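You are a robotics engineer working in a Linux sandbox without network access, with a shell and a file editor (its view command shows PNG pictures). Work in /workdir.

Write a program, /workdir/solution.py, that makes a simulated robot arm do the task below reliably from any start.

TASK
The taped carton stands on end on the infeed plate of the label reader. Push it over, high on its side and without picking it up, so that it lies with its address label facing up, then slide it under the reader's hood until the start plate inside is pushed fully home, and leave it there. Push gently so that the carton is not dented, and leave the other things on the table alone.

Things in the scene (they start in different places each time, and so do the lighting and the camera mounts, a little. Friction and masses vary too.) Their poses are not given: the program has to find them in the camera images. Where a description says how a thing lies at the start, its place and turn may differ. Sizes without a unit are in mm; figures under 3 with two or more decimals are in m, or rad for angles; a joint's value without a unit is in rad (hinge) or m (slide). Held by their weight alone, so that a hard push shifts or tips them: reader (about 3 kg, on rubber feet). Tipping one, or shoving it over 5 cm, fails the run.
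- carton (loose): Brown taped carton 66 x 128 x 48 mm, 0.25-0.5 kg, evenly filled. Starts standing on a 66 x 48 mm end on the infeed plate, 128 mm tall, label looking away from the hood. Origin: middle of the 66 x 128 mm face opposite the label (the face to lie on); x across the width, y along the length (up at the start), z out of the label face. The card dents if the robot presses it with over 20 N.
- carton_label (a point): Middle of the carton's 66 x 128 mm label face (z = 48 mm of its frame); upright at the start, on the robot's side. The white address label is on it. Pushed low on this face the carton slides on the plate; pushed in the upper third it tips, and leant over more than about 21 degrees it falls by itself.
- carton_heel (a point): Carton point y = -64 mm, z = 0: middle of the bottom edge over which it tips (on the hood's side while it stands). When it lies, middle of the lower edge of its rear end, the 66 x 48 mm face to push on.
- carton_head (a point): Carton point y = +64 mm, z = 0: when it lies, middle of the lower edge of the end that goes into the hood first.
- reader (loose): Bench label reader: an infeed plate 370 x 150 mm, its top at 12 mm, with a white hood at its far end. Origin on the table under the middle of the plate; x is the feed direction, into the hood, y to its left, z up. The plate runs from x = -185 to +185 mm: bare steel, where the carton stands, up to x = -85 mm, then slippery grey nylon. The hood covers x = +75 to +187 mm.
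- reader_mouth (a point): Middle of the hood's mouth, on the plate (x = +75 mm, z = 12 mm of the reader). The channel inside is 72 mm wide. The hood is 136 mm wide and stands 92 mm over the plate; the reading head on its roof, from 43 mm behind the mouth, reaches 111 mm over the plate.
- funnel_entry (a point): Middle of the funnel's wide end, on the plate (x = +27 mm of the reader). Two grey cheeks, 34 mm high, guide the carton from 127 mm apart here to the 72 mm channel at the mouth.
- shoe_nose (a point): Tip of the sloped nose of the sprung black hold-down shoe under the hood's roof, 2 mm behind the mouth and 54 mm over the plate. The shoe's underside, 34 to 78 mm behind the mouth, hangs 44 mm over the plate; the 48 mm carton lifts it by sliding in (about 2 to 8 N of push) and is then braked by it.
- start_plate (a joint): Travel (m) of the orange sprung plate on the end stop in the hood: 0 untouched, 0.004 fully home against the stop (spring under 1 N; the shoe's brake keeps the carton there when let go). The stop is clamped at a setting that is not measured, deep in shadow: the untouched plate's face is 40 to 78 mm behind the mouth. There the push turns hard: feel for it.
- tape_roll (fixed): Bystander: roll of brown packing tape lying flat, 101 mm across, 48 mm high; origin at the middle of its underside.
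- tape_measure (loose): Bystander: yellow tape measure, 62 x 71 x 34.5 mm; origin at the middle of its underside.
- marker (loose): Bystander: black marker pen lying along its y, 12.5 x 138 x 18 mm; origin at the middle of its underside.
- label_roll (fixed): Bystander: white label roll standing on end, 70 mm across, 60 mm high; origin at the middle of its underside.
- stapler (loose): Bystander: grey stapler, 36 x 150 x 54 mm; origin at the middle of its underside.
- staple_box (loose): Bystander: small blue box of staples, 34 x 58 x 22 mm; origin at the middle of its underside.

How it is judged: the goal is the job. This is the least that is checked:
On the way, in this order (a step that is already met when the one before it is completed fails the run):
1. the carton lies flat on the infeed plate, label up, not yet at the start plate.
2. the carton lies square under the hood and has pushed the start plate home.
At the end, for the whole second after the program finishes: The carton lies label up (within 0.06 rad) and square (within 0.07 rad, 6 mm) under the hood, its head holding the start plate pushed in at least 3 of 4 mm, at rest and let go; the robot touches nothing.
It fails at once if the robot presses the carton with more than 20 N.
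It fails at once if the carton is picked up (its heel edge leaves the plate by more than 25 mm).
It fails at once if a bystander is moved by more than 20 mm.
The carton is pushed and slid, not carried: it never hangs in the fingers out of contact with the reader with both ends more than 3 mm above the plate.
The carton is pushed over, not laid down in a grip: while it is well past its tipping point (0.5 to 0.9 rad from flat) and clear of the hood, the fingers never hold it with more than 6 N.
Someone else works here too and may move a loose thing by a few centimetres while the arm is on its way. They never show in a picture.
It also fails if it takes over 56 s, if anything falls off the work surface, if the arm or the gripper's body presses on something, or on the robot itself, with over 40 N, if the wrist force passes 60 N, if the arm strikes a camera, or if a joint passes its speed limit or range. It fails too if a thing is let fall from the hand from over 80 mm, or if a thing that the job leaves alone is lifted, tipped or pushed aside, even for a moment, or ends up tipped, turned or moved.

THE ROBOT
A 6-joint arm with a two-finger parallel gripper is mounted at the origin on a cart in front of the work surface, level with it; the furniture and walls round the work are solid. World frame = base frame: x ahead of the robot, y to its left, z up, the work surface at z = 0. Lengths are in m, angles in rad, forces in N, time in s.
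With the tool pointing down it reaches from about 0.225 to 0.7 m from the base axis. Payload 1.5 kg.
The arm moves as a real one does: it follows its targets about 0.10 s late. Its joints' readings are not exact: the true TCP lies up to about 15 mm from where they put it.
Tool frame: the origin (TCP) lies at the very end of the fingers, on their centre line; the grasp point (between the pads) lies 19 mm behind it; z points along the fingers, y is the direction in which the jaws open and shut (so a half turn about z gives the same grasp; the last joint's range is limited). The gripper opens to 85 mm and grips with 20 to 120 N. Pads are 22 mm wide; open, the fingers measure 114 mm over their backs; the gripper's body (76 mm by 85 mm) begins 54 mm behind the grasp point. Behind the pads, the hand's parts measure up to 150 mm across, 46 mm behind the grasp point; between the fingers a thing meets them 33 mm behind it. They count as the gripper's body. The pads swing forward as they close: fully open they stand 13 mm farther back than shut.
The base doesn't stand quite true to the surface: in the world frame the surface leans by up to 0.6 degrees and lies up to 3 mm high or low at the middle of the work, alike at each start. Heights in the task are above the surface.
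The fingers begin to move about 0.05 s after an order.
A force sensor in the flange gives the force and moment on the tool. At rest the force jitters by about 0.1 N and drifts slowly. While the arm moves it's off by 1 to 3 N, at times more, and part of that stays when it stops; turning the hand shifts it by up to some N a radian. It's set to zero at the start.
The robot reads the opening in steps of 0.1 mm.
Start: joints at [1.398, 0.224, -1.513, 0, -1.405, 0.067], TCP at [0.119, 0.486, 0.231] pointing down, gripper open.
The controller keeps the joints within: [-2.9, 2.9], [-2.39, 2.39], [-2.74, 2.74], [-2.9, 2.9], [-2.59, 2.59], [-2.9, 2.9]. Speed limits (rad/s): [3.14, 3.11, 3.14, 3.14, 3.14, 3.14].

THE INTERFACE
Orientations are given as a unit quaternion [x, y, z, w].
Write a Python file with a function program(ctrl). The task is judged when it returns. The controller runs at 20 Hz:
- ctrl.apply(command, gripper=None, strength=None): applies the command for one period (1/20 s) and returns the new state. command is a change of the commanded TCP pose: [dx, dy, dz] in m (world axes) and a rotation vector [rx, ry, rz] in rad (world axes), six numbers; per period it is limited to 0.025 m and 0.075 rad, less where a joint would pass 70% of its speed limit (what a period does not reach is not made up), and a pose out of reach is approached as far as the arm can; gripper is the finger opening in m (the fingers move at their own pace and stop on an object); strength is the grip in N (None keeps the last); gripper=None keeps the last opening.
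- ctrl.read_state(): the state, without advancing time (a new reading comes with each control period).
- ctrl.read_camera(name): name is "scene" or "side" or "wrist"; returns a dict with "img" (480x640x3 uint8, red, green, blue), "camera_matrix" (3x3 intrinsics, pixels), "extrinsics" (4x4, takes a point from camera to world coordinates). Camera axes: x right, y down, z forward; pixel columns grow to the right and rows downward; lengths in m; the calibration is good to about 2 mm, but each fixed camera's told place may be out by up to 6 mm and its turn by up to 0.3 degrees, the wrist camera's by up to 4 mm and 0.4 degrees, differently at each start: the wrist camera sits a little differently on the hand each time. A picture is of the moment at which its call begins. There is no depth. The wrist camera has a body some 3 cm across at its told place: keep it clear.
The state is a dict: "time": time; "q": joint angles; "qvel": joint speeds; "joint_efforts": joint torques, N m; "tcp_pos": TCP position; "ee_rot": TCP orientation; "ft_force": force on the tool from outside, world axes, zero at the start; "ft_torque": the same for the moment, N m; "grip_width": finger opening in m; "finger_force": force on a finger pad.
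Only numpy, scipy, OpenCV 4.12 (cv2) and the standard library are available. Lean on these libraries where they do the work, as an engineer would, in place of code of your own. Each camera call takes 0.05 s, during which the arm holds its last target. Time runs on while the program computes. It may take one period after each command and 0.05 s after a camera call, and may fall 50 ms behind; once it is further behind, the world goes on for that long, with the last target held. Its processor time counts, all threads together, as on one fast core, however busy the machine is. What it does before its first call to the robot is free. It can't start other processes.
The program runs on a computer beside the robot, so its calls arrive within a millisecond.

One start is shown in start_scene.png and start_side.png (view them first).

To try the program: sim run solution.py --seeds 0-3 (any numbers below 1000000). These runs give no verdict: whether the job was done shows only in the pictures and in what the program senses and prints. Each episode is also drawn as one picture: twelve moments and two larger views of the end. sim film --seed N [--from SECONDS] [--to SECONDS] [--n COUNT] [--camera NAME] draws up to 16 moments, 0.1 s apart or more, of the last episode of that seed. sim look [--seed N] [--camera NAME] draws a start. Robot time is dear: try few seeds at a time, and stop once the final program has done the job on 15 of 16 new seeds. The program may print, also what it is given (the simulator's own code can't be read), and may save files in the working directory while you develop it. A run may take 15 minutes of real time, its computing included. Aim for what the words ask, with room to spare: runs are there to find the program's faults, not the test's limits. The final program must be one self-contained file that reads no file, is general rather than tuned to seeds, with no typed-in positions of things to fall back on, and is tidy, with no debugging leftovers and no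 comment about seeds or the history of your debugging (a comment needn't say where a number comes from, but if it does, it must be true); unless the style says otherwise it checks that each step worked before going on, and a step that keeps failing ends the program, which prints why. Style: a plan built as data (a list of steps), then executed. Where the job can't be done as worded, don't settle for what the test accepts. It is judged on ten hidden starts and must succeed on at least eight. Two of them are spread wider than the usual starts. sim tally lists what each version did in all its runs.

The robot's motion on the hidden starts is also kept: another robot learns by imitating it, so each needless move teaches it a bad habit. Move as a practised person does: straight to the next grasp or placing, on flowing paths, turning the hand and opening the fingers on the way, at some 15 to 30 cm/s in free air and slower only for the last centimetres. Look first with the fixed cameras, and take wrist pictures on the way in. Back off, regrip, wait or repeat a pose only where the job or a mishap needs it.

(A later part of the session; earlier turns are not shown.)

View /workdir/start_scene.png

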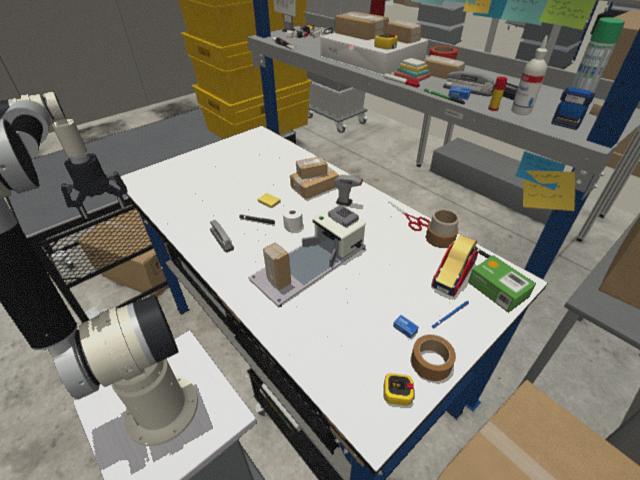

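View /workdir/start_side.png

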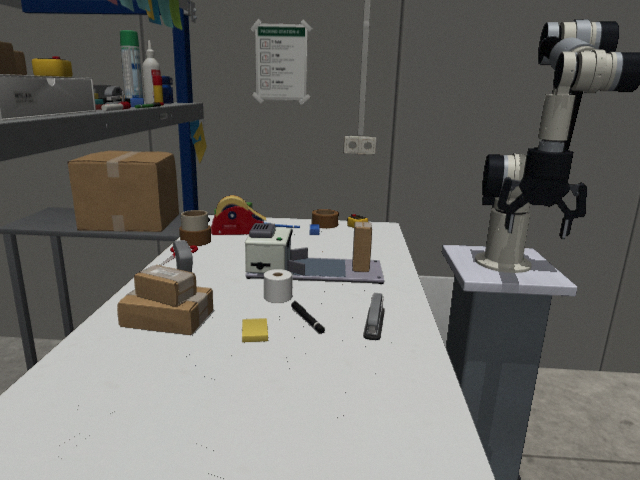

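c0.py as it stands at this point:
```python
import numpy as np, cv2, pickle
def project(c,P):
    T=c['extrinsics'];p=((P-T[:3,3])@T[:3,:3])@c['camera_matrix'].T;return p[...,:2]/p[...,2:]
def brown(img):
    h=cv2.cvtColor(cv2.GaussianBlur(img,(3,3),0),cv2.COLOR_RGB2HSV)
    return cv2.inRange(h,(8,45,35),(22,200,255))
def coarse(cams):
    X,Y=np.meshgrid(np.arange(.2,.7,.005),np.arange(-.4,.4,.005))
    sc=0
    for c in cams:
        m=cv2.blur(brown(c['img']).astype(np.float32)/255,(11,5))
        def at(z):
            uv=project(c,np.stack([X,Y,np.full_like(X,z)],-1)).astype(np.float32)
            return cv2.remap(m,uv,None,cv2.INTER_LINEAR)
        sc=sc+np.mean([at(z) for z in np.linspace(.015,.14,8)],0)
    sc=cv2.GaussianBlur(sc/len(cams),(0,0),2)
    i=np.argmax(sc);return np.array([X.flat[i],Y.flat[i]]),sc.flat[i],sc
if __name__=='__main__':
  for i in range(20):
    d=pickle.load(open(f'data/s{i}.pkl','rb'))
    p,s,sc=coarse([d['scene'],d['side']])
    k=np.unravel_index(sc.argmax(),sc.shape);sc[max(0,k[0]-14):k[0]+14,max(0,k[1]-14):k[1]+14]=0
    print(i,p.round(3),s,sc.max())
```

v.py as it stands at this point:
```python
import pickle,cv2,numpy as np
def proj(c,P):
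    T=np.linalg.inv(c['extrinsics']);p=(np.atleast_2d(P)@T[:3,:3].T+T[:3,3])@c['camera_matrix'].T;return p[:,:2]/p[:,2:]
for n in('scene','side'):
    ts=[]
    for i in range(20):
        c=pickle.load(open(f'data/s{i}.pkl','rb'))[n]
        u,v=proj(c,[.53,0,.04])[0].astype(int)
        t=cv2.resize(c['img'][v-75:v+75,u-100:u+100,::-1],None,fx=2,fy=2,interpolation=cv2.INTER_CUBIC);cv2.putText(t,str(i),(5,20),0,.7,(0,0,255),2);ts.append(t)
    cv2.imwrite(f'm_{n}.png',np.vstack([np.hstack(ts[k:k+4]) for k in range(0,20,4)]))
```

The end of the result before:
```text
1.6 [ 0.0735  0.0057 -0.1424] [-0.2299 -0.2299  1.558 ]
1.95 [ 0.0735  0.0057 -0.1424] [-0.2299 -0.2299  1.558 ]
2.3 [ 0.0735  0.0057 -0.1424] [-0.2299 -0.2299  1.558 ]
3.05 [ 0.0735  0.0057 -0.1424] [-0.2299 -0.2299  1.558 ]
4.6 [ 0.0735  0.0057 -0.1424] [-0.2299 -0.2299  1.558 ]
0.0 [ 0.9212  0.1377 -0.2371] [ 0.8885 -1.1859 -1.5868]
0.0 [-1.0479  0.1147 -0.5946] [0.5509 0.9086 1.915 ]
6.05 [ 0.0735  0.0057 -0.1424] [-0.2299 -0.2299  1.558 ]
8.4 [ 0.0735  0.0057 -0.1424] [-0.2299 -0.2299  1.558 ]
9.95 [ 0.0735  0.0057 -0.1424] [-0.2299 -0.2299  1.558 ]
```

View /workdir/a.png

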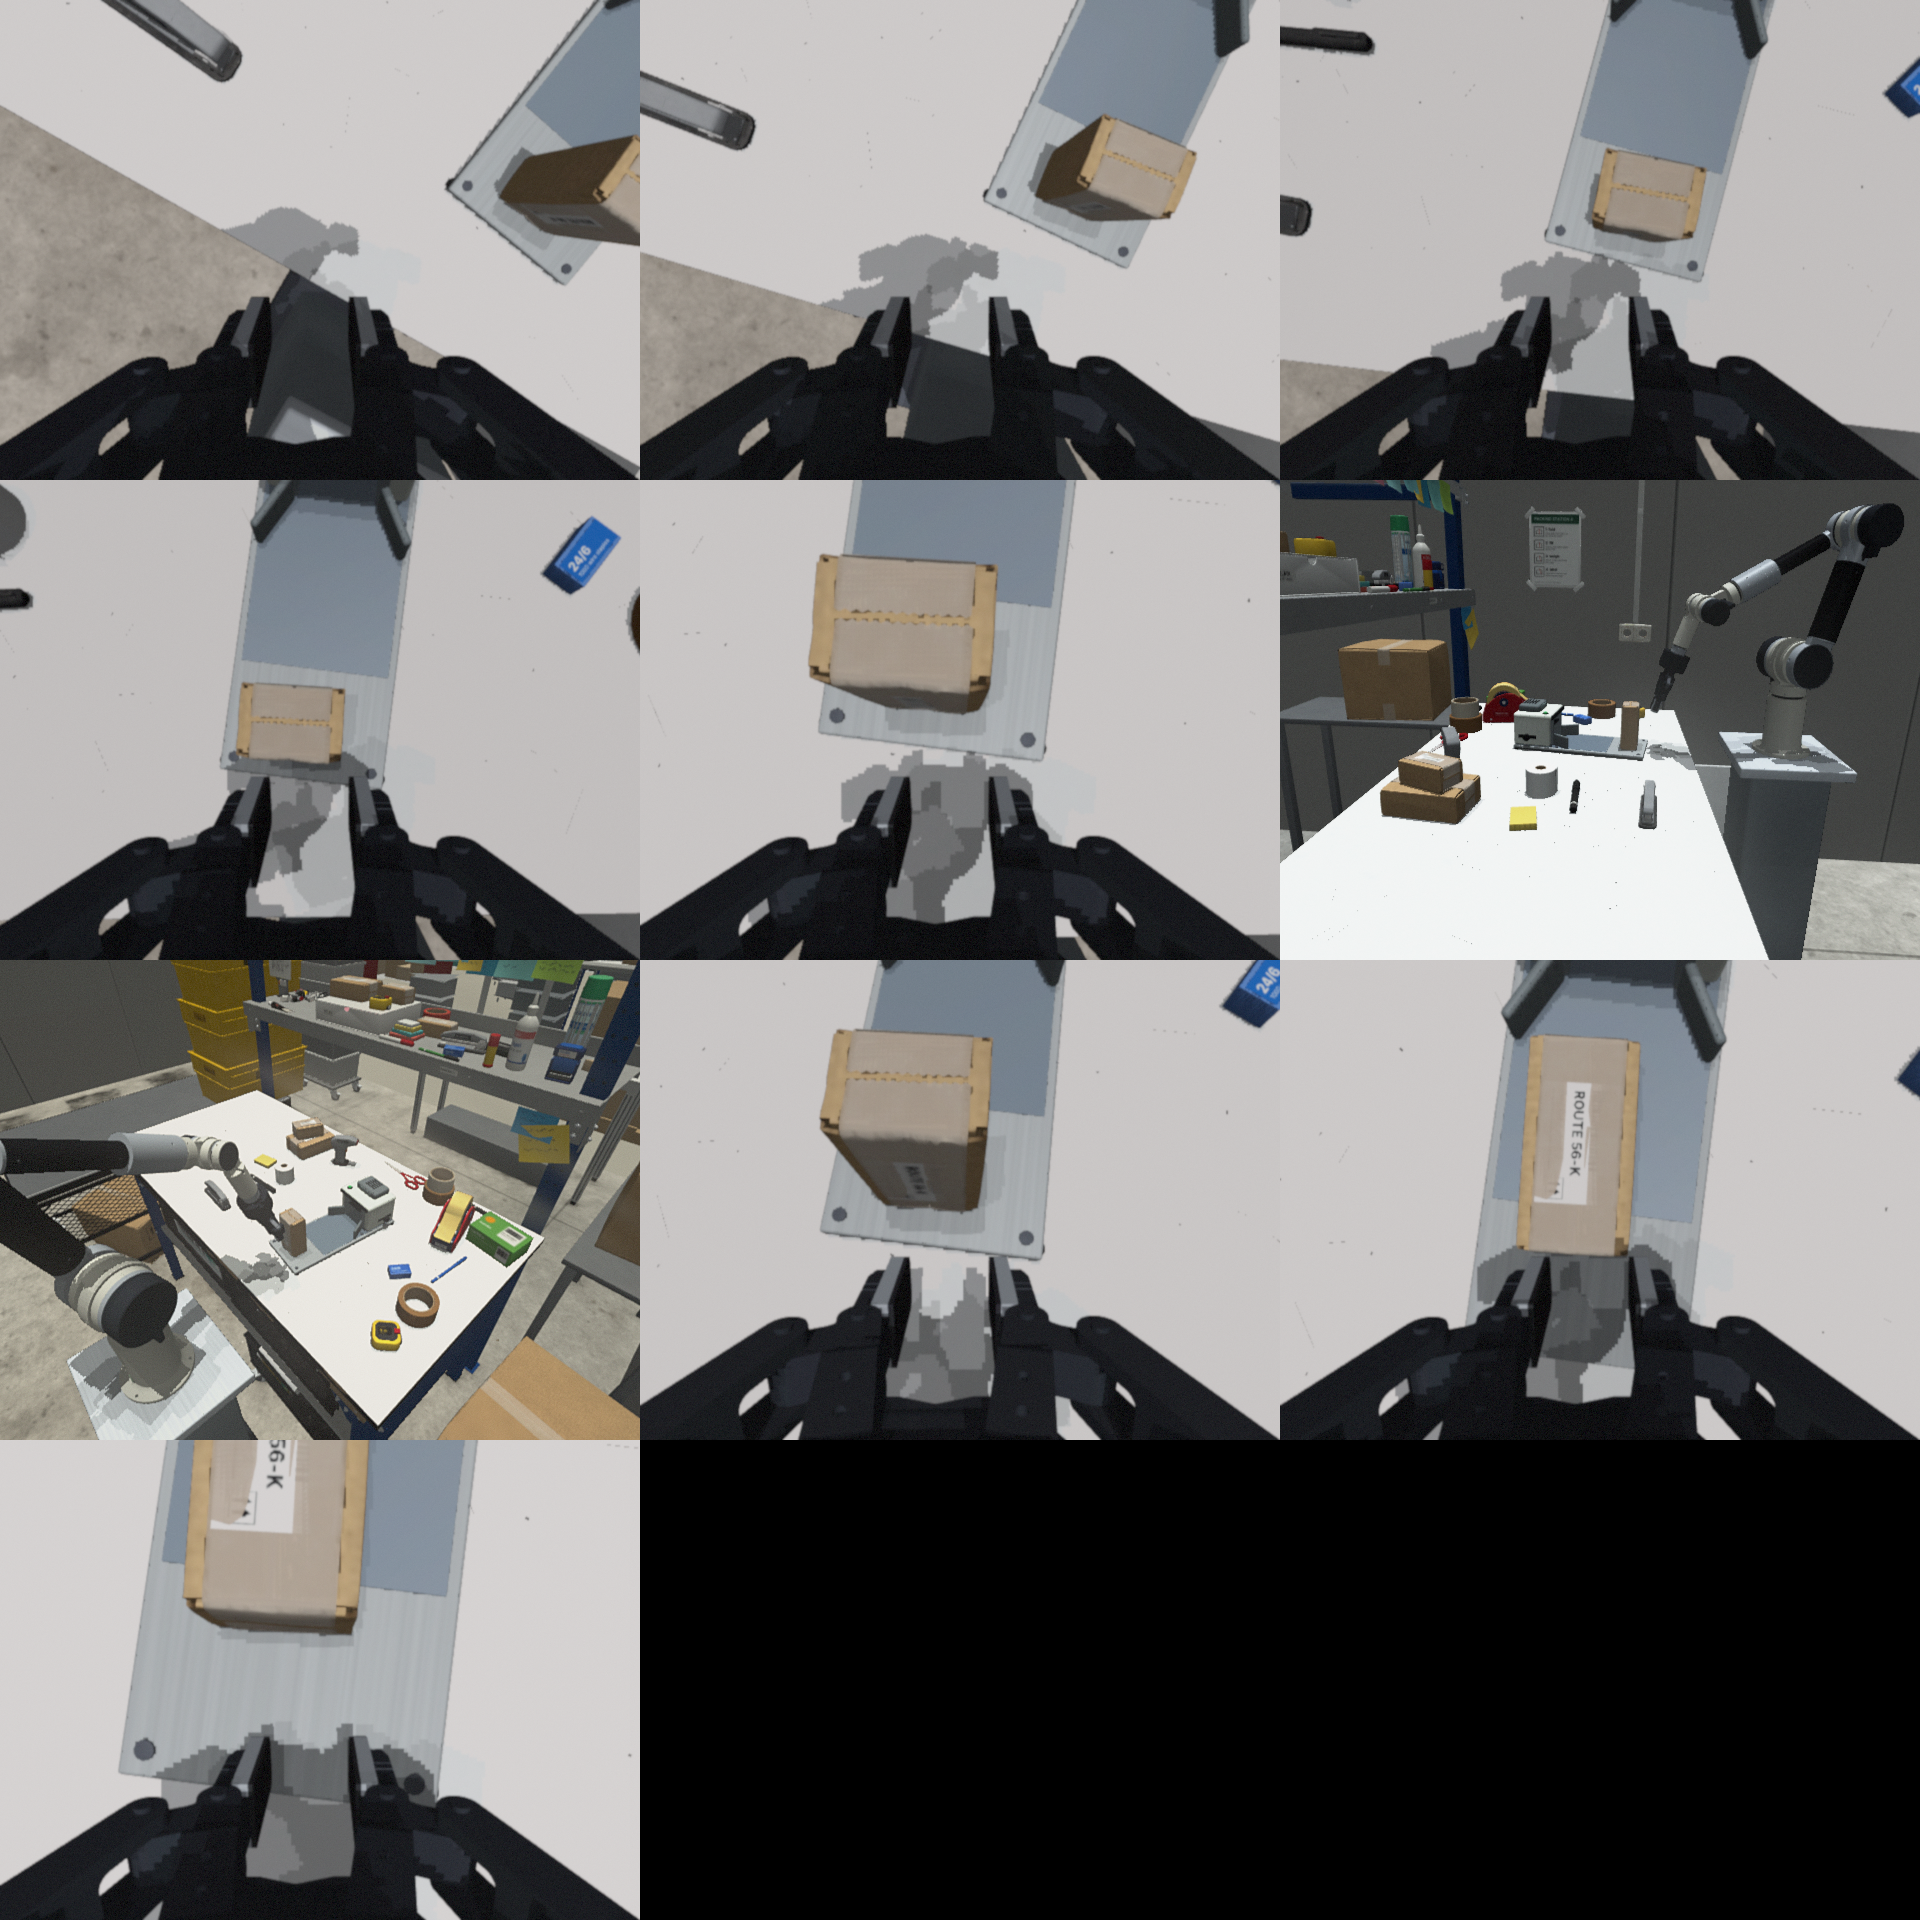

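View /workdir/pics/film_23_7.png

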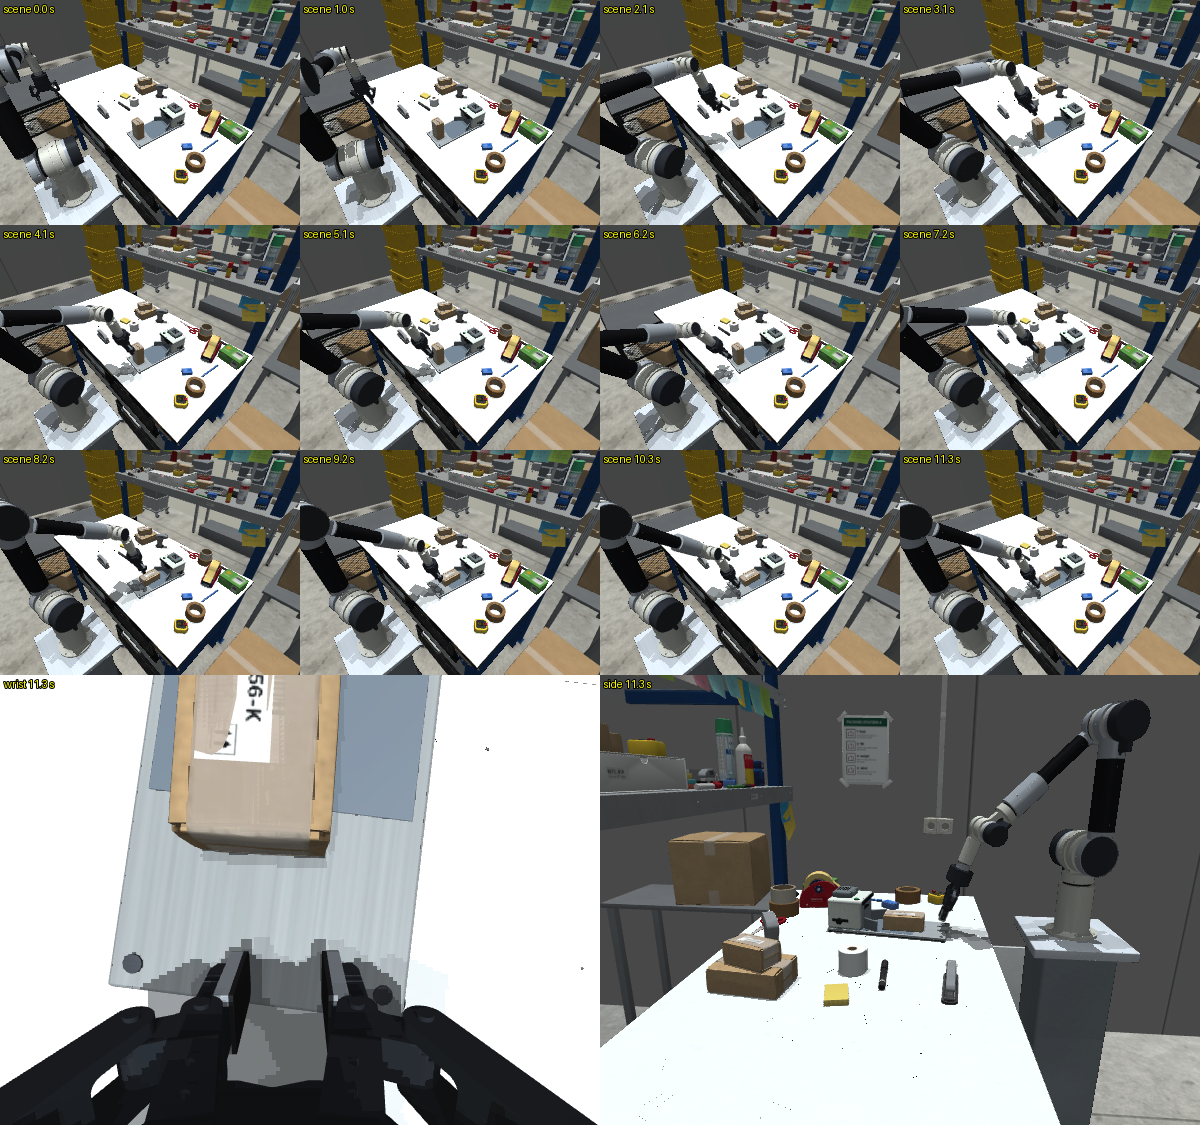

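```bash
cd /workdir; cat > a.py <<'E'
import pickle,cv2,numpy as np
from scipy.optimize import least_squares
from scipy.spatial.transform import Rotation as R
from c0 import project
cams,log=pickle.load(open('data/w1123.pkl','rb'))
c=log[3][0];cv2.imwrite('b.png',cv2.resize(c['img'][:330,180:460,::-1],None,fx=4,fy=4,interpolation=cv2.INTER_CUBIC))
c=log[9][0]
w=lambda c:cv2.cvtColor(np.clip(128+300*(np.log(c['img'][...,0]+10.)-np.log(c['img'][...,2]+10.)),0,255).astype('u1'),cv2.COLOR_GRAY2BGR)
d=pickle.load(open('data/s11.pkl','rb'))
cv2.imwrite('a.png',np.vstack([np.hstack([w(log[4][0]),w(log[8][0])]),np.hstack([w(d['scene']),w(d['side'])])]))
E
python3 a.py
```

View /workdir/a.png

View /workdir/b.png

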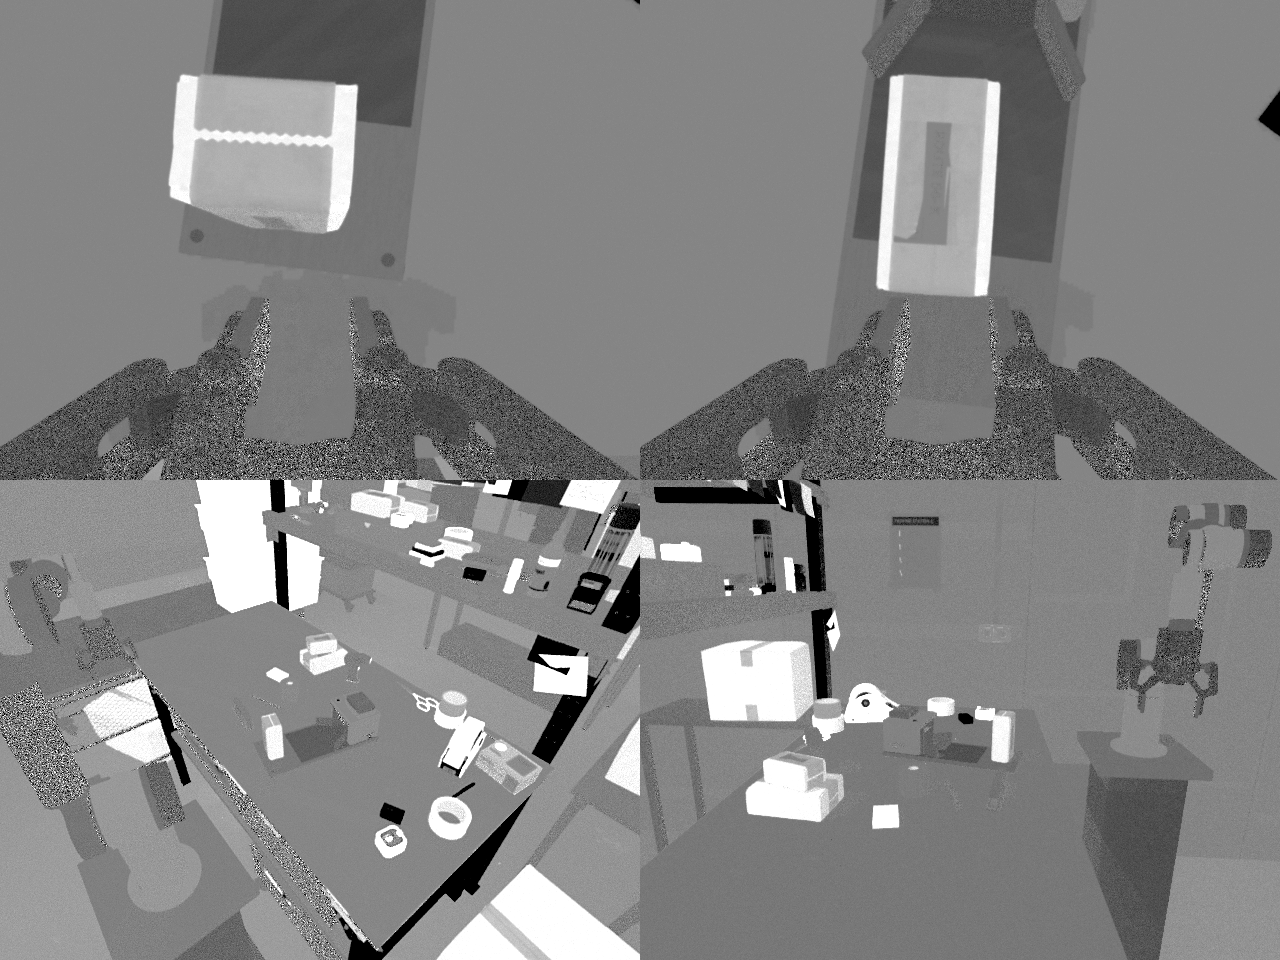

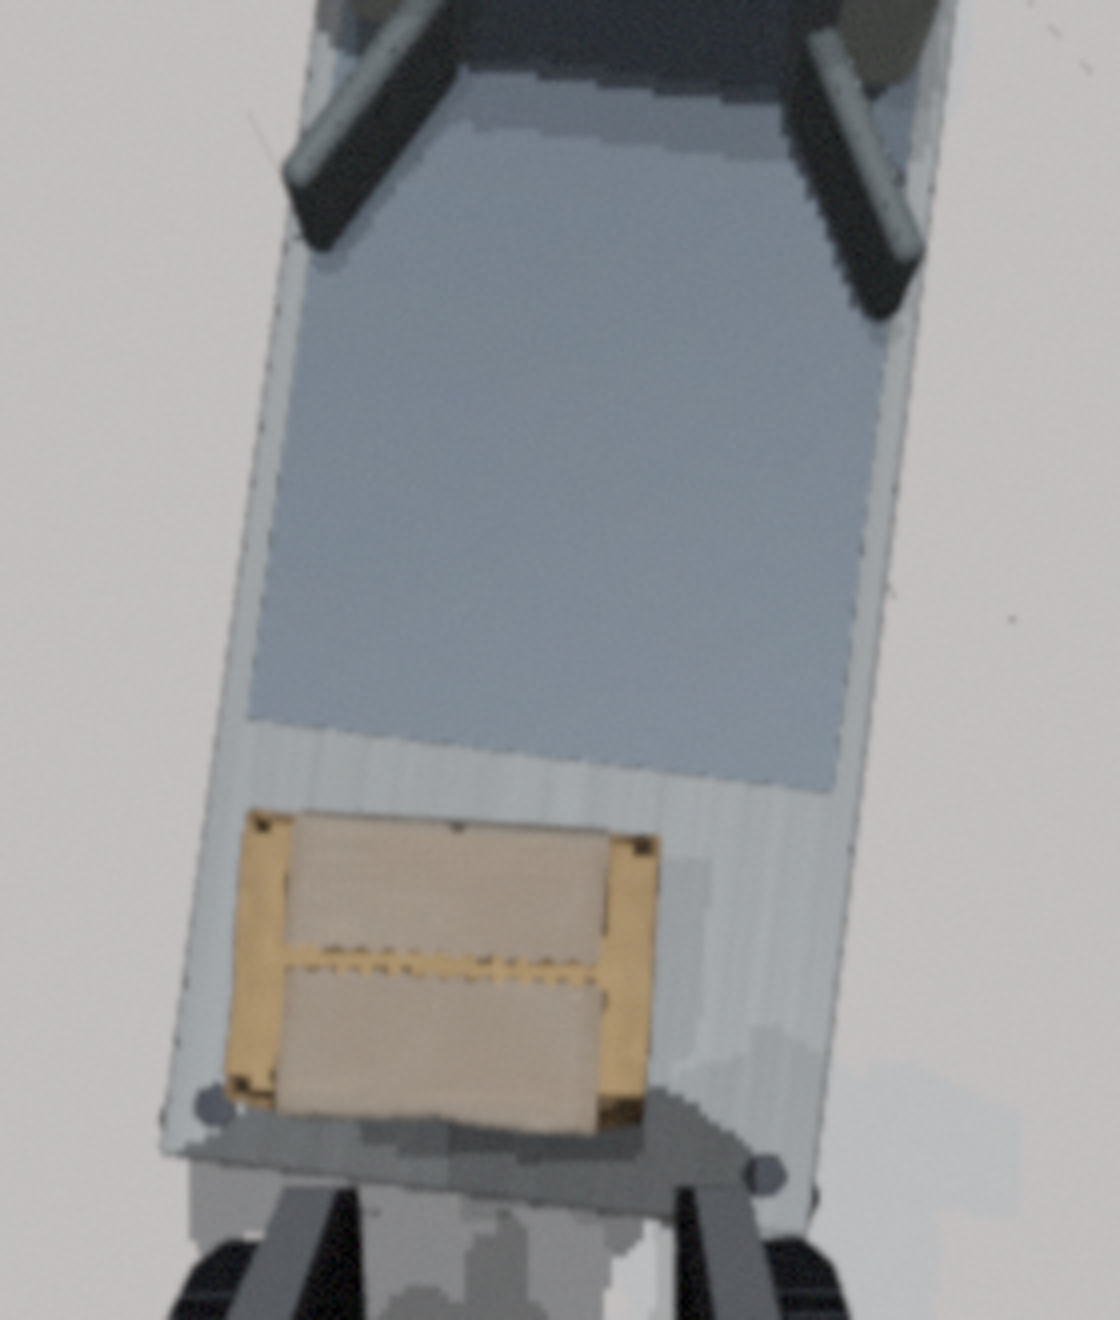

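```bash
cd /workdir; cat > vision.py <<'E'
"""Push a standing carton over and slide it under the label reader's hood until it is home.

Poses of things are (x, y, z, yaw): for the reader its origin, for the carton the middle of
its underside, with x along the feed. They are found by fitting the things' edges to pictures.
"""
from collections import deque, namedtuple
from itertools import product

import cv2
import numpy as np
from scipy.interpolate import BPoly
from scipy.optimize import least_squares
from scipy.spatial.transform import Rotation

cv2.setNumThreads(1)

# ---------------------------------------------------------------- the things (m)

LENGTH, WIDTH, DEPTH = 0.128, 0.066, 0.048
STANDING = (DEPTH, WIDTH, LENGTH)
LYING = (LENGTH, WIDTH, DEPTH)

PLATE_TOP, PLATE_END, PLATE_SIDE = 0.012, 0.185, 0.075
NYLON_START, NYLON_SIDE = -0.085, 0.069
FUNNEL, FUNNEL_SIDE = 0.027, 0.0635
MOUTH, CHANNEL_SIDE = 0.075, 0.036
HOOD_END, HOOD_SIDE, HOOD_TOP = 0.187, 0.068, 0.104
HOME_NEAREST, HOME_FARTHEST = MOUTH + 0.044, MOUTH + 0.082


def place(pose, points):
    """Points of a thing's own frame, in the world."""
    c, s = np.cos(pose[3]), np.sin(pose[3])
    return np.asarray(points) @ np.array([[c, s, 0], [-s, c, 0], [0, 0, 1]]) + pose[:3]


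def compose(pose, local):
    """A pose given in a thing's own frame, in the world."""
    return np.append(place(pose, local[:3]), pose[3] + local[3])


def relative(pose, other):
    """A world pose in a thing's own frame."""
    return np.append(place(np.array([0, 0, 0, -pose[3]]), other[:3] - pose[:3]), other[3] - pose[3])


def corners(size):
    return np.array(list(product((-0.5, 0.5), (-0.5, 0.5), (0, 1)))) * size


# ---------------------------------------------------------------- seeing

# Points on a thing's edges, the direction of the edge at each, and whether it is a colour
# edge (redder on its left, seen from the camera) or a plain brightness edge.
Edges = namedtuple("Edges", "points along coloured")
Fit = namedtuple("Fit", "pose support doubt")


def sample_edges(segments, spacing):
    rows = []
    for a, b, coloured in segments:
        a, b = np.array(a), np.array(b)
        length = np.linalg.norm(b - a)
        count = max(2, round(length / spacing))
        rows += [(a + (b - a) * (k + 0.5) / count, (b - a) / length, coloured) for k in range(count)]
    return Edges(*map(np.array, zip(*rows)))


def select(edges, keep):
    return Edges(*(column[keep] for column in edges))


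def outline(points, z, coloured):
    return [((*a, z), (*b, z), coloured) for a, b in zip(points, points[1:])]


PLATE_EDGES = sample_edges(
    outline([(FUNNEL - 0.01, -NYLON_SIDE), (NYLON_START, -NYLON_SIDE),
             (NYLON_START, NYLON_SIDE), (FUNNEL - 0.01, NYLON_SIDE)], PLATE_TOP, True)
    + outline([(NYLON_START, -PLATE_SIDE), (-PLATE_END, -PLATE_SIDE),
               (-PLATE_END, PLATE_SIDE), (NYLON_START, PLATE_SIDE)], PLATE_TOP, False), 0.006)
ROOF_EDGES = sample_edges(
    outline([(HOOD_END, -HOOD_SIDE), (MOUTH, -HOOD_SIDE), (MOUTH, HOOD_SIDE)], HOOD_TOP, False), 0.008)
HOOD_CORNERS = corners((HOOD_END - MOUTH, 2 * HOOD_SIDE, HOOD_TOP)) + ((MOUTH + HOOD_END) / 2, 0, 0)

# Where the hand shows in the wrist camera's picture (pixels, with a margin).
HAND_IN_PICTURE = np.array([(-60, 480), (-60, 440), (120, 335), (190, 325), (220, 278),
                            (400, 278), (430, 325), (500, 335), (700, 440), (700, 480)])


class Picture:
    """A camera picture as two channels: log(red / blue), which shadows hardly change, and log brightness."""

    def __init__(self, ctrl, name):
        shot = ctrl.read_camera(name)
        self.on_wrist = name == "wrist"
        self.img = shot["img"]
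        self.matrix = shot["camera_matrix"]
        self.turn, self.origin = shot["extrinsics"][:3, :3], shot["extrinsics"][:3, 3]
        red, green, blue = cv2.split(cv2.LUT(self.img, np.log(np.arange(256, dtype=np.float32) + 12)))
        self.channels = cv2.merge([np.clip(red - blue, -0.4, 0.3), 0.5 * green])
        self.field = self._edge_field(0.25 if self.on_wrist else 1.0)

    def _edge_field(self, scale):
        """Blurred gradients of both channels, with strong and weak edges made alike."""
        self.scale = scale
        small = cv2.resize(self.channels, None, fx=scale, fy=scale, interpolation=cv2.INTER_AREA)
        small = cv2.GaussianBlur(small, (0, 0), 1.2)
        gx, gy = (cv2.Sobel(small, cv2.CV_32F, dx, 1 - dx, scale=0.125) for dx in (1, 0))
        size = np.sqrt(gx * gx + gy * gy) + 0.015
        return cv2.merge([gx / size, gy / size])

    def project(self, points):
        p = (points - self.origin) @ (self.turn @ self.matrix.T)
        return p[..., :2] / np.maximum(p[..., 2:], 1e-3)

    def locate(self, edges, pose):
        """Pixels of the edge points, and the unit normals there, towards the edges' left."""
        pixels = self.project(place(pose, edges.points))
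        step = self.project(place(pose, edges.points + 1e-3 * edges.along)) - pixels
        step /= np.linalg.norm(step, axis=1, keepdims=True) + 1e-9
        return pixels, np.column_stack([step[:, 1], -step[:, 0]])

    def visible(self, edges, pose, blockers=()):
        """The edge points that are in the picture and not behind the hand or a blocker (world corners)."""
        clear = np.zeros(self.img.shape[:2], np.uint8)
        clear[6:-6, 6:-6] = 1
        if self.on_wrist:
            cv2.fillPoly(clear, [HAND_IN_PICTURE], 0)
        for blocker in blockers:
            hull = cv2.convexHull(np.clip(self.project(blocker), -3000, 3000).astype(np.int32))
            cv2.fillConvexPoly(clear, hull, 0)
        pixels = self.project(place(pose, edges.points)).astype(np.float32)
        return select(edges, cv2.remap(clear, pixels[None], None, cv2.INTER_NEAREST)[0] > 0)

    def edge_scores(self, edges, pose, shifts):
        """For each shift of the pose, the summed evidence for the edges."""
        _, normals = self.locate(edges, pose)
        to_pixels = self.turn @ self.matrix.T
        points = ((place(pose, edges.points) - self.origin) @ to_pixels).astype(np.float32)
        moves = (shifts @ to_pixels).astype(np.float32)
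        u, v, depth = (moves[:, k, None] + points[:, k] for k in range(3))
        zoom, offset = self.scale / np.maximum(depth, 1e-3), (self.scale - 1) / 2
        g = cv2.remap(self.field, u * zoom + offset, v * zoom + offset, cv2.INTER_NEAREST)
        nx, ny = normals.T.astype(np.float32)
        colour = g[..., 0] * nx + g[..., 2] * ny
        brightness = np.abs(g[..., 1] * nx + g[..., 3] * ny)
        return np.where(edges.coloured, colour, 0.6 * brightness).sum(axis=1)

    def match(self, edges, pose, reach):
        """The edge points that have a picture edge within `reach` m, with its pixel and normal."""
        pixels, normals = self.locate(edges, pose)
        metre = self.matrix[0, 0] / np.linalg.norm(place(pose, edges.points).mean(axis=0) - self.origin)
        half = int(np.ceil(reach * metre)) + 2
        offsets = np.arange(-half, half + 1)
        strip = (pixels[:, None] + offsets[:, None] * normals[:, None]).astype(np.float32)
        profile = cv2.remap(self.channels, strip, None, cv2.INTER_LINEAR, borderMode=cv2.BORDER_REPLICATE)
        slope = np.gradient(cv2.GaussianBlur(profile, (5, 1), 0.8), axis=1)
        strength = np.where(edges.coloured[:, None], slope[..., 0], np.abs(slope).sum(axis=2))
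        peak = np.zeros(strength.shape, bool)
        peak[:, 1:-1] = (strength[:, 1:-1] >= strength[:, :-2]) & (strength[:, 1:-1] > strength[:, 2:])
        merit = peak * (strength > 0.008) * np.minimum(strength, 0.04) * np.exp(-(offsets / half) ** 2)
        rows = np.flatnonzero(merit.max(axis=1) > 0)
        best = merit[rows].argmax(axis=1)
        before, at, after = (strength[rows, best + k] for k in (-1, 0, 1))
        shift = offsets[best] + 0.5 * (before - after) / (before - 2 * at + after)
        return edges.points[rows], pixels[rows] + shift[:, None] * normals[rows], normals[rows]


def reader_edges(picture, pose, blockers=()):
    """The reader's edges that a picture can show."""
    plate = picture.visible(PLATE_EDGES, pose, [place(pose, HOOD_CORNERS), *blockers])
    if picture.on_wrist:
        return plate
    return Edges(*map(np.concatenate, zip(plate, picture.visible(ROOF_EDGES, pose))))


def carton_edges(picture, pose, size, blockers=()):
    """The carton's silhouette in a picture."""
    box = corners(size)
    ring = box[cv2.convexHull(picture.project(place(pose, box)).astype(np.float32),
                              clockwise=True, returnPoints=False)[:, 0]]
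    segments = [(a, b, True) for a, b in zip(ring, np.roll(ring, -1, axis=0))]
    return picture.visible(sample_edges(segments, 0.006), pose, blockers)


def search(pictures, edges_of, poses, reach, step):
    """The best match among the poses, each tried at every shift within `reach` on the table."""
    span = np.arange(-reach, reach + step / 2, step)
    shifts = np.array(list(product(span, span, [0])))
    scores = np.zeros((len(poses), len(shifts)))
    for row, pose in zip(scores, poses):
        for picture in pictures:
            edges = edges_of(picture, pose)
            if len(edges.points):
                row += picture.edge_scores(edges, pose, shifts)
    scores -= 1.5 * np.linalg.norm(shifts, axis=1) / reach
    i, j = np.unravel_index(scores.argmax(), scores.shape)
    return poses[i] + np.append(shifts[j], 0)


def refine(pictures, edges_of, start, height_slack):
    """Fit a pose to the nearest picture edges.

    The fit's support is the share of the edge points that lie on a picture edge, and its doubt
    says how poorly those points fix the place (m).
    """
    slack = np.array([0.02, 0.02, height_slack, 0.2])
    pose = start
    for reach in (0.008, 0.004, 0.002):
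        models = [(picture, edges_of(picture, pose)) for picture in pictures]
        total = sum(len(edges.points) for _, edges in models)
        if total < 15:
            return Fit(start, 0.0, np.inf)
        matches = [(picture, *picture.match(edges, pose, reach))
                   for picture, edges in models if len(edges.points)]

        def misfit(p):
            gaps = [((picture.project(place(p, points)) - pixels) * normals).sum(axis=1)
                    for picture, points, pixels, normals in matches]
            return np.concatenate([*gaps, (p - start) / slack])

        result = least_squares(misfit, pose, loss="soft_l1", x_scale=slack, max_nfev=6)
        pose = result.x
    good = np.abs(result.fun) < (2.5 if pictures[0].on_wrist else 1.5)
    good[-4:] = True
    covariance = np.linalg.inv(result.jac[good].T @ result.jac[good])
    return Fit(pose, good[:-4].sum() / total, np.sqrt(covariance[0, 0] + covariance[1, 1]))


def turned(pose, turns):
    return [pose + (0, 0, 0, turn) for turn in turns]


def spot_standing_carton(pictures):
    """The place within the arm's reach where both fixed cameras show a brown column of the carton's height."""
    x, y = np.meshgrid(np.arange(0.2, 0.75, 0.005), np.arange(-0.5, 0.5, 0.005))
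    score = np.zeros(x.shape, np.float32)
    heights = PLATE_TOP + np.linspace(0, LENGTH, 8)
    for picture in pictures:
        hsv = cv2.cvtColor(cv2.blur(picture.img, (3, 3)), cv2.COLOR_RGB2HSV)
        brown = cv2.blur(cv2.inRange(hsv, (7, 45, 30), (23, 210, 255)), (11, 5))
        for z in heights:
            pixels = picture.project(np.dstack([x, y, np.full(x.shape, z)])).astype(np.float32)
            score += cv2.remap(brown, pixels, None, cv2.INTER_LINEAR)
    best = cv2.GaussianBlur(score, (0, 0), 2).argmax()
    return np.array([x.flat[best], y.flat[best], PLATE_TOP, np.arctan2(y.flat[best], x.flat[best])])


def find_things(pictures):
    """Fits of the reader and the standing carton in the fixed cameras, with no earlier knowledge."""
    carton = spot_standing_carton(pictures)
    steel_middle = np.array([(PLATE_END - NYLON_START) / 2, 0, -PLATE_TOP, 0])
    blockers = [place(carton, corners(STANDING))]

    def edges_of(picture, pose):
        return reader_edges(picture, pose, blockers)

    guesses = [compose(pose, steel_middle) for pose in turned(carton, np.arange(-1.3, 1.3, 0.05))]
    reader = refine(pictures, edges_of, search(pictures, edges_of, guesses, 0.05, 0.005), 0.002)
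    carton[3] = reader.pose[3]
    return reader, fit_carton(pictures, carton, STANDING, 0.02)


def fit_reader(pictures, guess, blockers, reach):
    def edges_of(picture, pose):
        return reader_edges(picture, pose, blockers)

    pivot = np.array([NYLON_START, 0, 0, 0])
    guesses = [compose(pose, -pivot) for pose in turned(compose(guess, pivot), np.linspace(-0.2, 0.2, 9))]
    return refine(pictures, edges_of, search(pictures, edges_of, guesses, reach, 0.004), 0.01)


def fit_carton(pictures, guess, size, reach, blockers=()):
    def edges_of(picture, pose):
        return carton_edges(picture, pose, size, blockers)

    guesses = turned(guess, np.linspace(-0.32, 0.32, 9))
    return refine(pictures, edges_of, search(pictures, edges_of, guesses, reach, 0.004), 0.0002)
E
cat > tv.py <<'E'
import pickle,time,sys
from vision import *
np.set_printoptions(precision=4,suppress=True,linewidth=200)
class C:
    def __init__(s,c):s.c=c
    def read_camera(s,n):return s.c
def draw(p,r,c,size,z=2):
    im=cv2.resize(p.img[...,::-1],None,fx=z,fy=z,interpolation=cv2.INTER_CUBIC)
    for e,po,col in((reader_edges(p,r,[place(c,corners(size))]),r,(0,0,255)),(carton_edges(p,c,size),c,(0,255,0))):
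        for q in p.project(place(po,e.points)): cv2.circle(im,tuple(((q+.5)*z-.5).round().astype(int).tolist()),1,col,-1)
    return im
if __name__=='__main__':
  ts=[]
  for i in range(20):
    d=pickle.load(open(f'data/s{i}.pkl','rb'));t=time.process_time()
    ps=[Picture(C(d[n]),n) for n in('scene','side')]
    r,c=find_things(ps)
    print(i,r.pose,'%.2f %.4f'%r[1:],relative(r.pose,c.pose),'%.2f %.4f'%c[1:],'%.2fs'%(time.process_time()-t))
    u,v=(ps[0].project(r.pose[:3]+[0,0,.04])*2).astype(int);ts.append(draw(ps[0],r.pose,c.pose,STANDING)[v-130:v+130,u-170:u+170])
    if i==7:r7,c7=r.pose,c.pose
  cv2.imwrite('a.png',np.vstack([np.hstack(ts[k:k+4]) for k in range(0,20,4)]))
  cams,log=pickle.load(open('data/w1123.pkl','rb'));ts=[]
  for k in(0,1,2,3,4,7,8,9):
    size=STANDING if k<8 else LYING
    if k==8:c7=compose(c7,np.array([.088,0,0,0]))
    t=time.process_time();p=Picture(C(log[k][0]),'wrist');t1=time.process_time()
    r=fit_reader([p],r7,[place(c7,corners(size))],.048);t2=time.process_time()
    g=c7.copy();g[2]=r.pose[2]+PLATE_TOP
    c=fit_carton([p],g,size,.048)
    print(k,r.pose,'%.2f %.4f'%r[1:],relative(r.pose,c.pose),'%.2f %.4f'%c[1:],np.diff([t,t1,t2,time.process_time()]))
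    ts.append(draw(p,r.pose,c.pose,size,1)[:360])
  cv2.imwrite('b.png',np.vstack([np.hstack(ts[k:k+2]) for k in range(0,8,2)]))
E
OMP_NUM_THREADS=1 python3 tv.py
```

View /workdir/a.png

View /workdir/b.png

```text
0 [ 0.5917  0.0479 -0.0057 -0.2486] 0.93 0.0007 [-0.1278  0.002   0.0174  0.0553] 0.79 0.0011 0.13s
1 [0.6109 0.0773 0.0008 0.2332] 0.94 0.0007 [-0.1414 -0.001   0.0114 -0.15  ] 0.78 0.0009 0.13s
2 [ 0.5863  0.1318 -0.0045 -0.2022] 0.79 0.0007 [-0.1315  0.0102  0.014  -0.0973] 0.64 0.0013 0.12s
3 [ 0.5807 -0.0829  0.0051  0.0543] 0.91 0.0006 [-0.1431  0.005   0.0069 -0.1081] 0.82 0.0010 0.12s
4 [ 0.5769  0.1121 -0.0027 -0.2187] 0.85 0.0007 [-0.1327  0.0002  0.0148 -0.1105] 0.61 0.0011 0.11s
5 [ 0.5199  0.2134 -0.0006 -0.1144] 0.98 0.0007 [-0.1423 -0.0009  0.0125 -0.0668] 0.92 0.0014 0.11s
6 [ 0.5875 -0.0053  0.0012 -0.0632] 0.89 0.0007 [-0.1292 -0.0006  0.011  -0.0377] 0.81 0.0010 0.11s
7 [ 0.5811  0.0395  0.0002 -0.1454] 0.95 0.0007 [-0.139   0.0054  0.0119  0.018 ] 0.86 0.0011 0.11s
8 [0.5895 0.0777 0.0045 0.1606] 0.93 0.0007 [-0.1294 -0.0016  0.0111 -0.1313] 0.76 0.0012 0.11s
9 [ 0.618   0.0676 -0.0074  0.136 ] 0.96 0.0006 [-0.1346  0.004   0.0181 -0.1363] 0.75 0.0009 0.12s
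10 [ 0.6109  0.0241 -0.0041 -0.1627] 0.91 0.0008 [-0.133  -0.005   0.016   0.0889] 0.84 0.0009 0.12s
11 [ 0.537   0.1166  0.0014 -0.235 ] 0.82 0.0007 [-0.1327  0.0112  0.0107 -0.3592] 0.64 0.0012 0.11s
12 [ 0.52    0.196  -0.0004 -0.1652] 0.93 0.0007 [-0.1364 -0.0024  0.0123 -0.0133] 0.70 0.0015 0.11s
13 [ 0.6194  0.0933  0.0023 -0.1244] 0.98 0.0007 [-0.1418  0.0075  0.0112 -0.1165] 0.75 0.0013 0.12s
14 [ 0.5782 -0.0571 -0.0013  0.1907] 0.93 0.0007 [-0.1341  0.0039  0.0133 -0.2239] 0.81 0.0008 0.11s
15 [ 0.59    0.1034 -0.0021 -0.2406] 0.90 0.0007 [-0.1334 -0.0109  0.014  -0.044 ] 0.67 0.0011 0.11s
16 [ 0.5949 -0.0534  0.0033 -0.0839] 0.94 0.0007 [-0.1325 -0.0091  0.0089  0.022 ] 0.81 0.0010 0.12s
17 [ 0.599   0.0335  0.0057 -0.0491] 0.96 0.0007 [-0.139   0.0015  0.0084 -0.0307] 0.85 0.0012 0.11s
18 [ 0.6279  0.076  -0.0034 -0.1721] 0.90 0.0007 [-0.1297 -0.0087  0.0154 -0.0747] 0.78 0.0011 0.11s
19 [ 0.6094  0.0179 -0.0018 -0.2369] 0.79 0.0008 [-0.1327  0.0203  0.0141  0.0653] 0.53 0.0015 0.11s
0 [ 0.5845  0.0473  0.0144 -0.1619] 0.99 0.0006 [-0.137  -0.0012  0.012   0.2941] 0.83 0.0007 [0.002  0.0132 0.0147]
1 [ 0.5881  0.0447  0.0081 -0.1418] 0.98 0.0004 [-0.1397 -0.0001  0.0119  0.2708] 0.62 0.0005 [0.0019 0.0113 0.0149]
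2 [ 0.5874  0.0443  0.0087 -0.1277] 0.91 0.0004 [-0.1392  0.0035  0.0114  0.1789] 0.54 0.0004 [0.0016 0.0119 0.0162]
3 [ 0.5897  0.0433  0.0072 -0.1242] 1.00 0.0003 [-0.1445  0.0035  0.0119  0.0631] 0.69 0.0005 [0.0018 0.0112 0.0097]
4 [ 0.587   0.0451  0.0079 -0.1204] 0.92 0.0003 [-0.1368  0.0054  0.0116  0.0187] 0.60 0.0002 [0.002  0.0106 0.0152]
7 [ 0.5884  0.0456  0.0081 -0.1188] 0.97 0.0004 [-0.1379  0.0033  0.0119  0.0463] 0.71 0.0003 [0.0016 0.01   0.0149]
8 [ 0.5892  0.043   0.0072 -0.1246] 0.98 0.0003 [-0.0491  0.0106  0.008   0.0683] 1.00 0.0005 [0.0017 0.0095 0.0126]
9 [ 0.5896  0.0445  0.0077 -0.1212] 0.95 0.0003 [-0.0462  0.0108  0.0072  0.0548] 0.98 0.0002 [0.0017 0.0101 0.0143]
```

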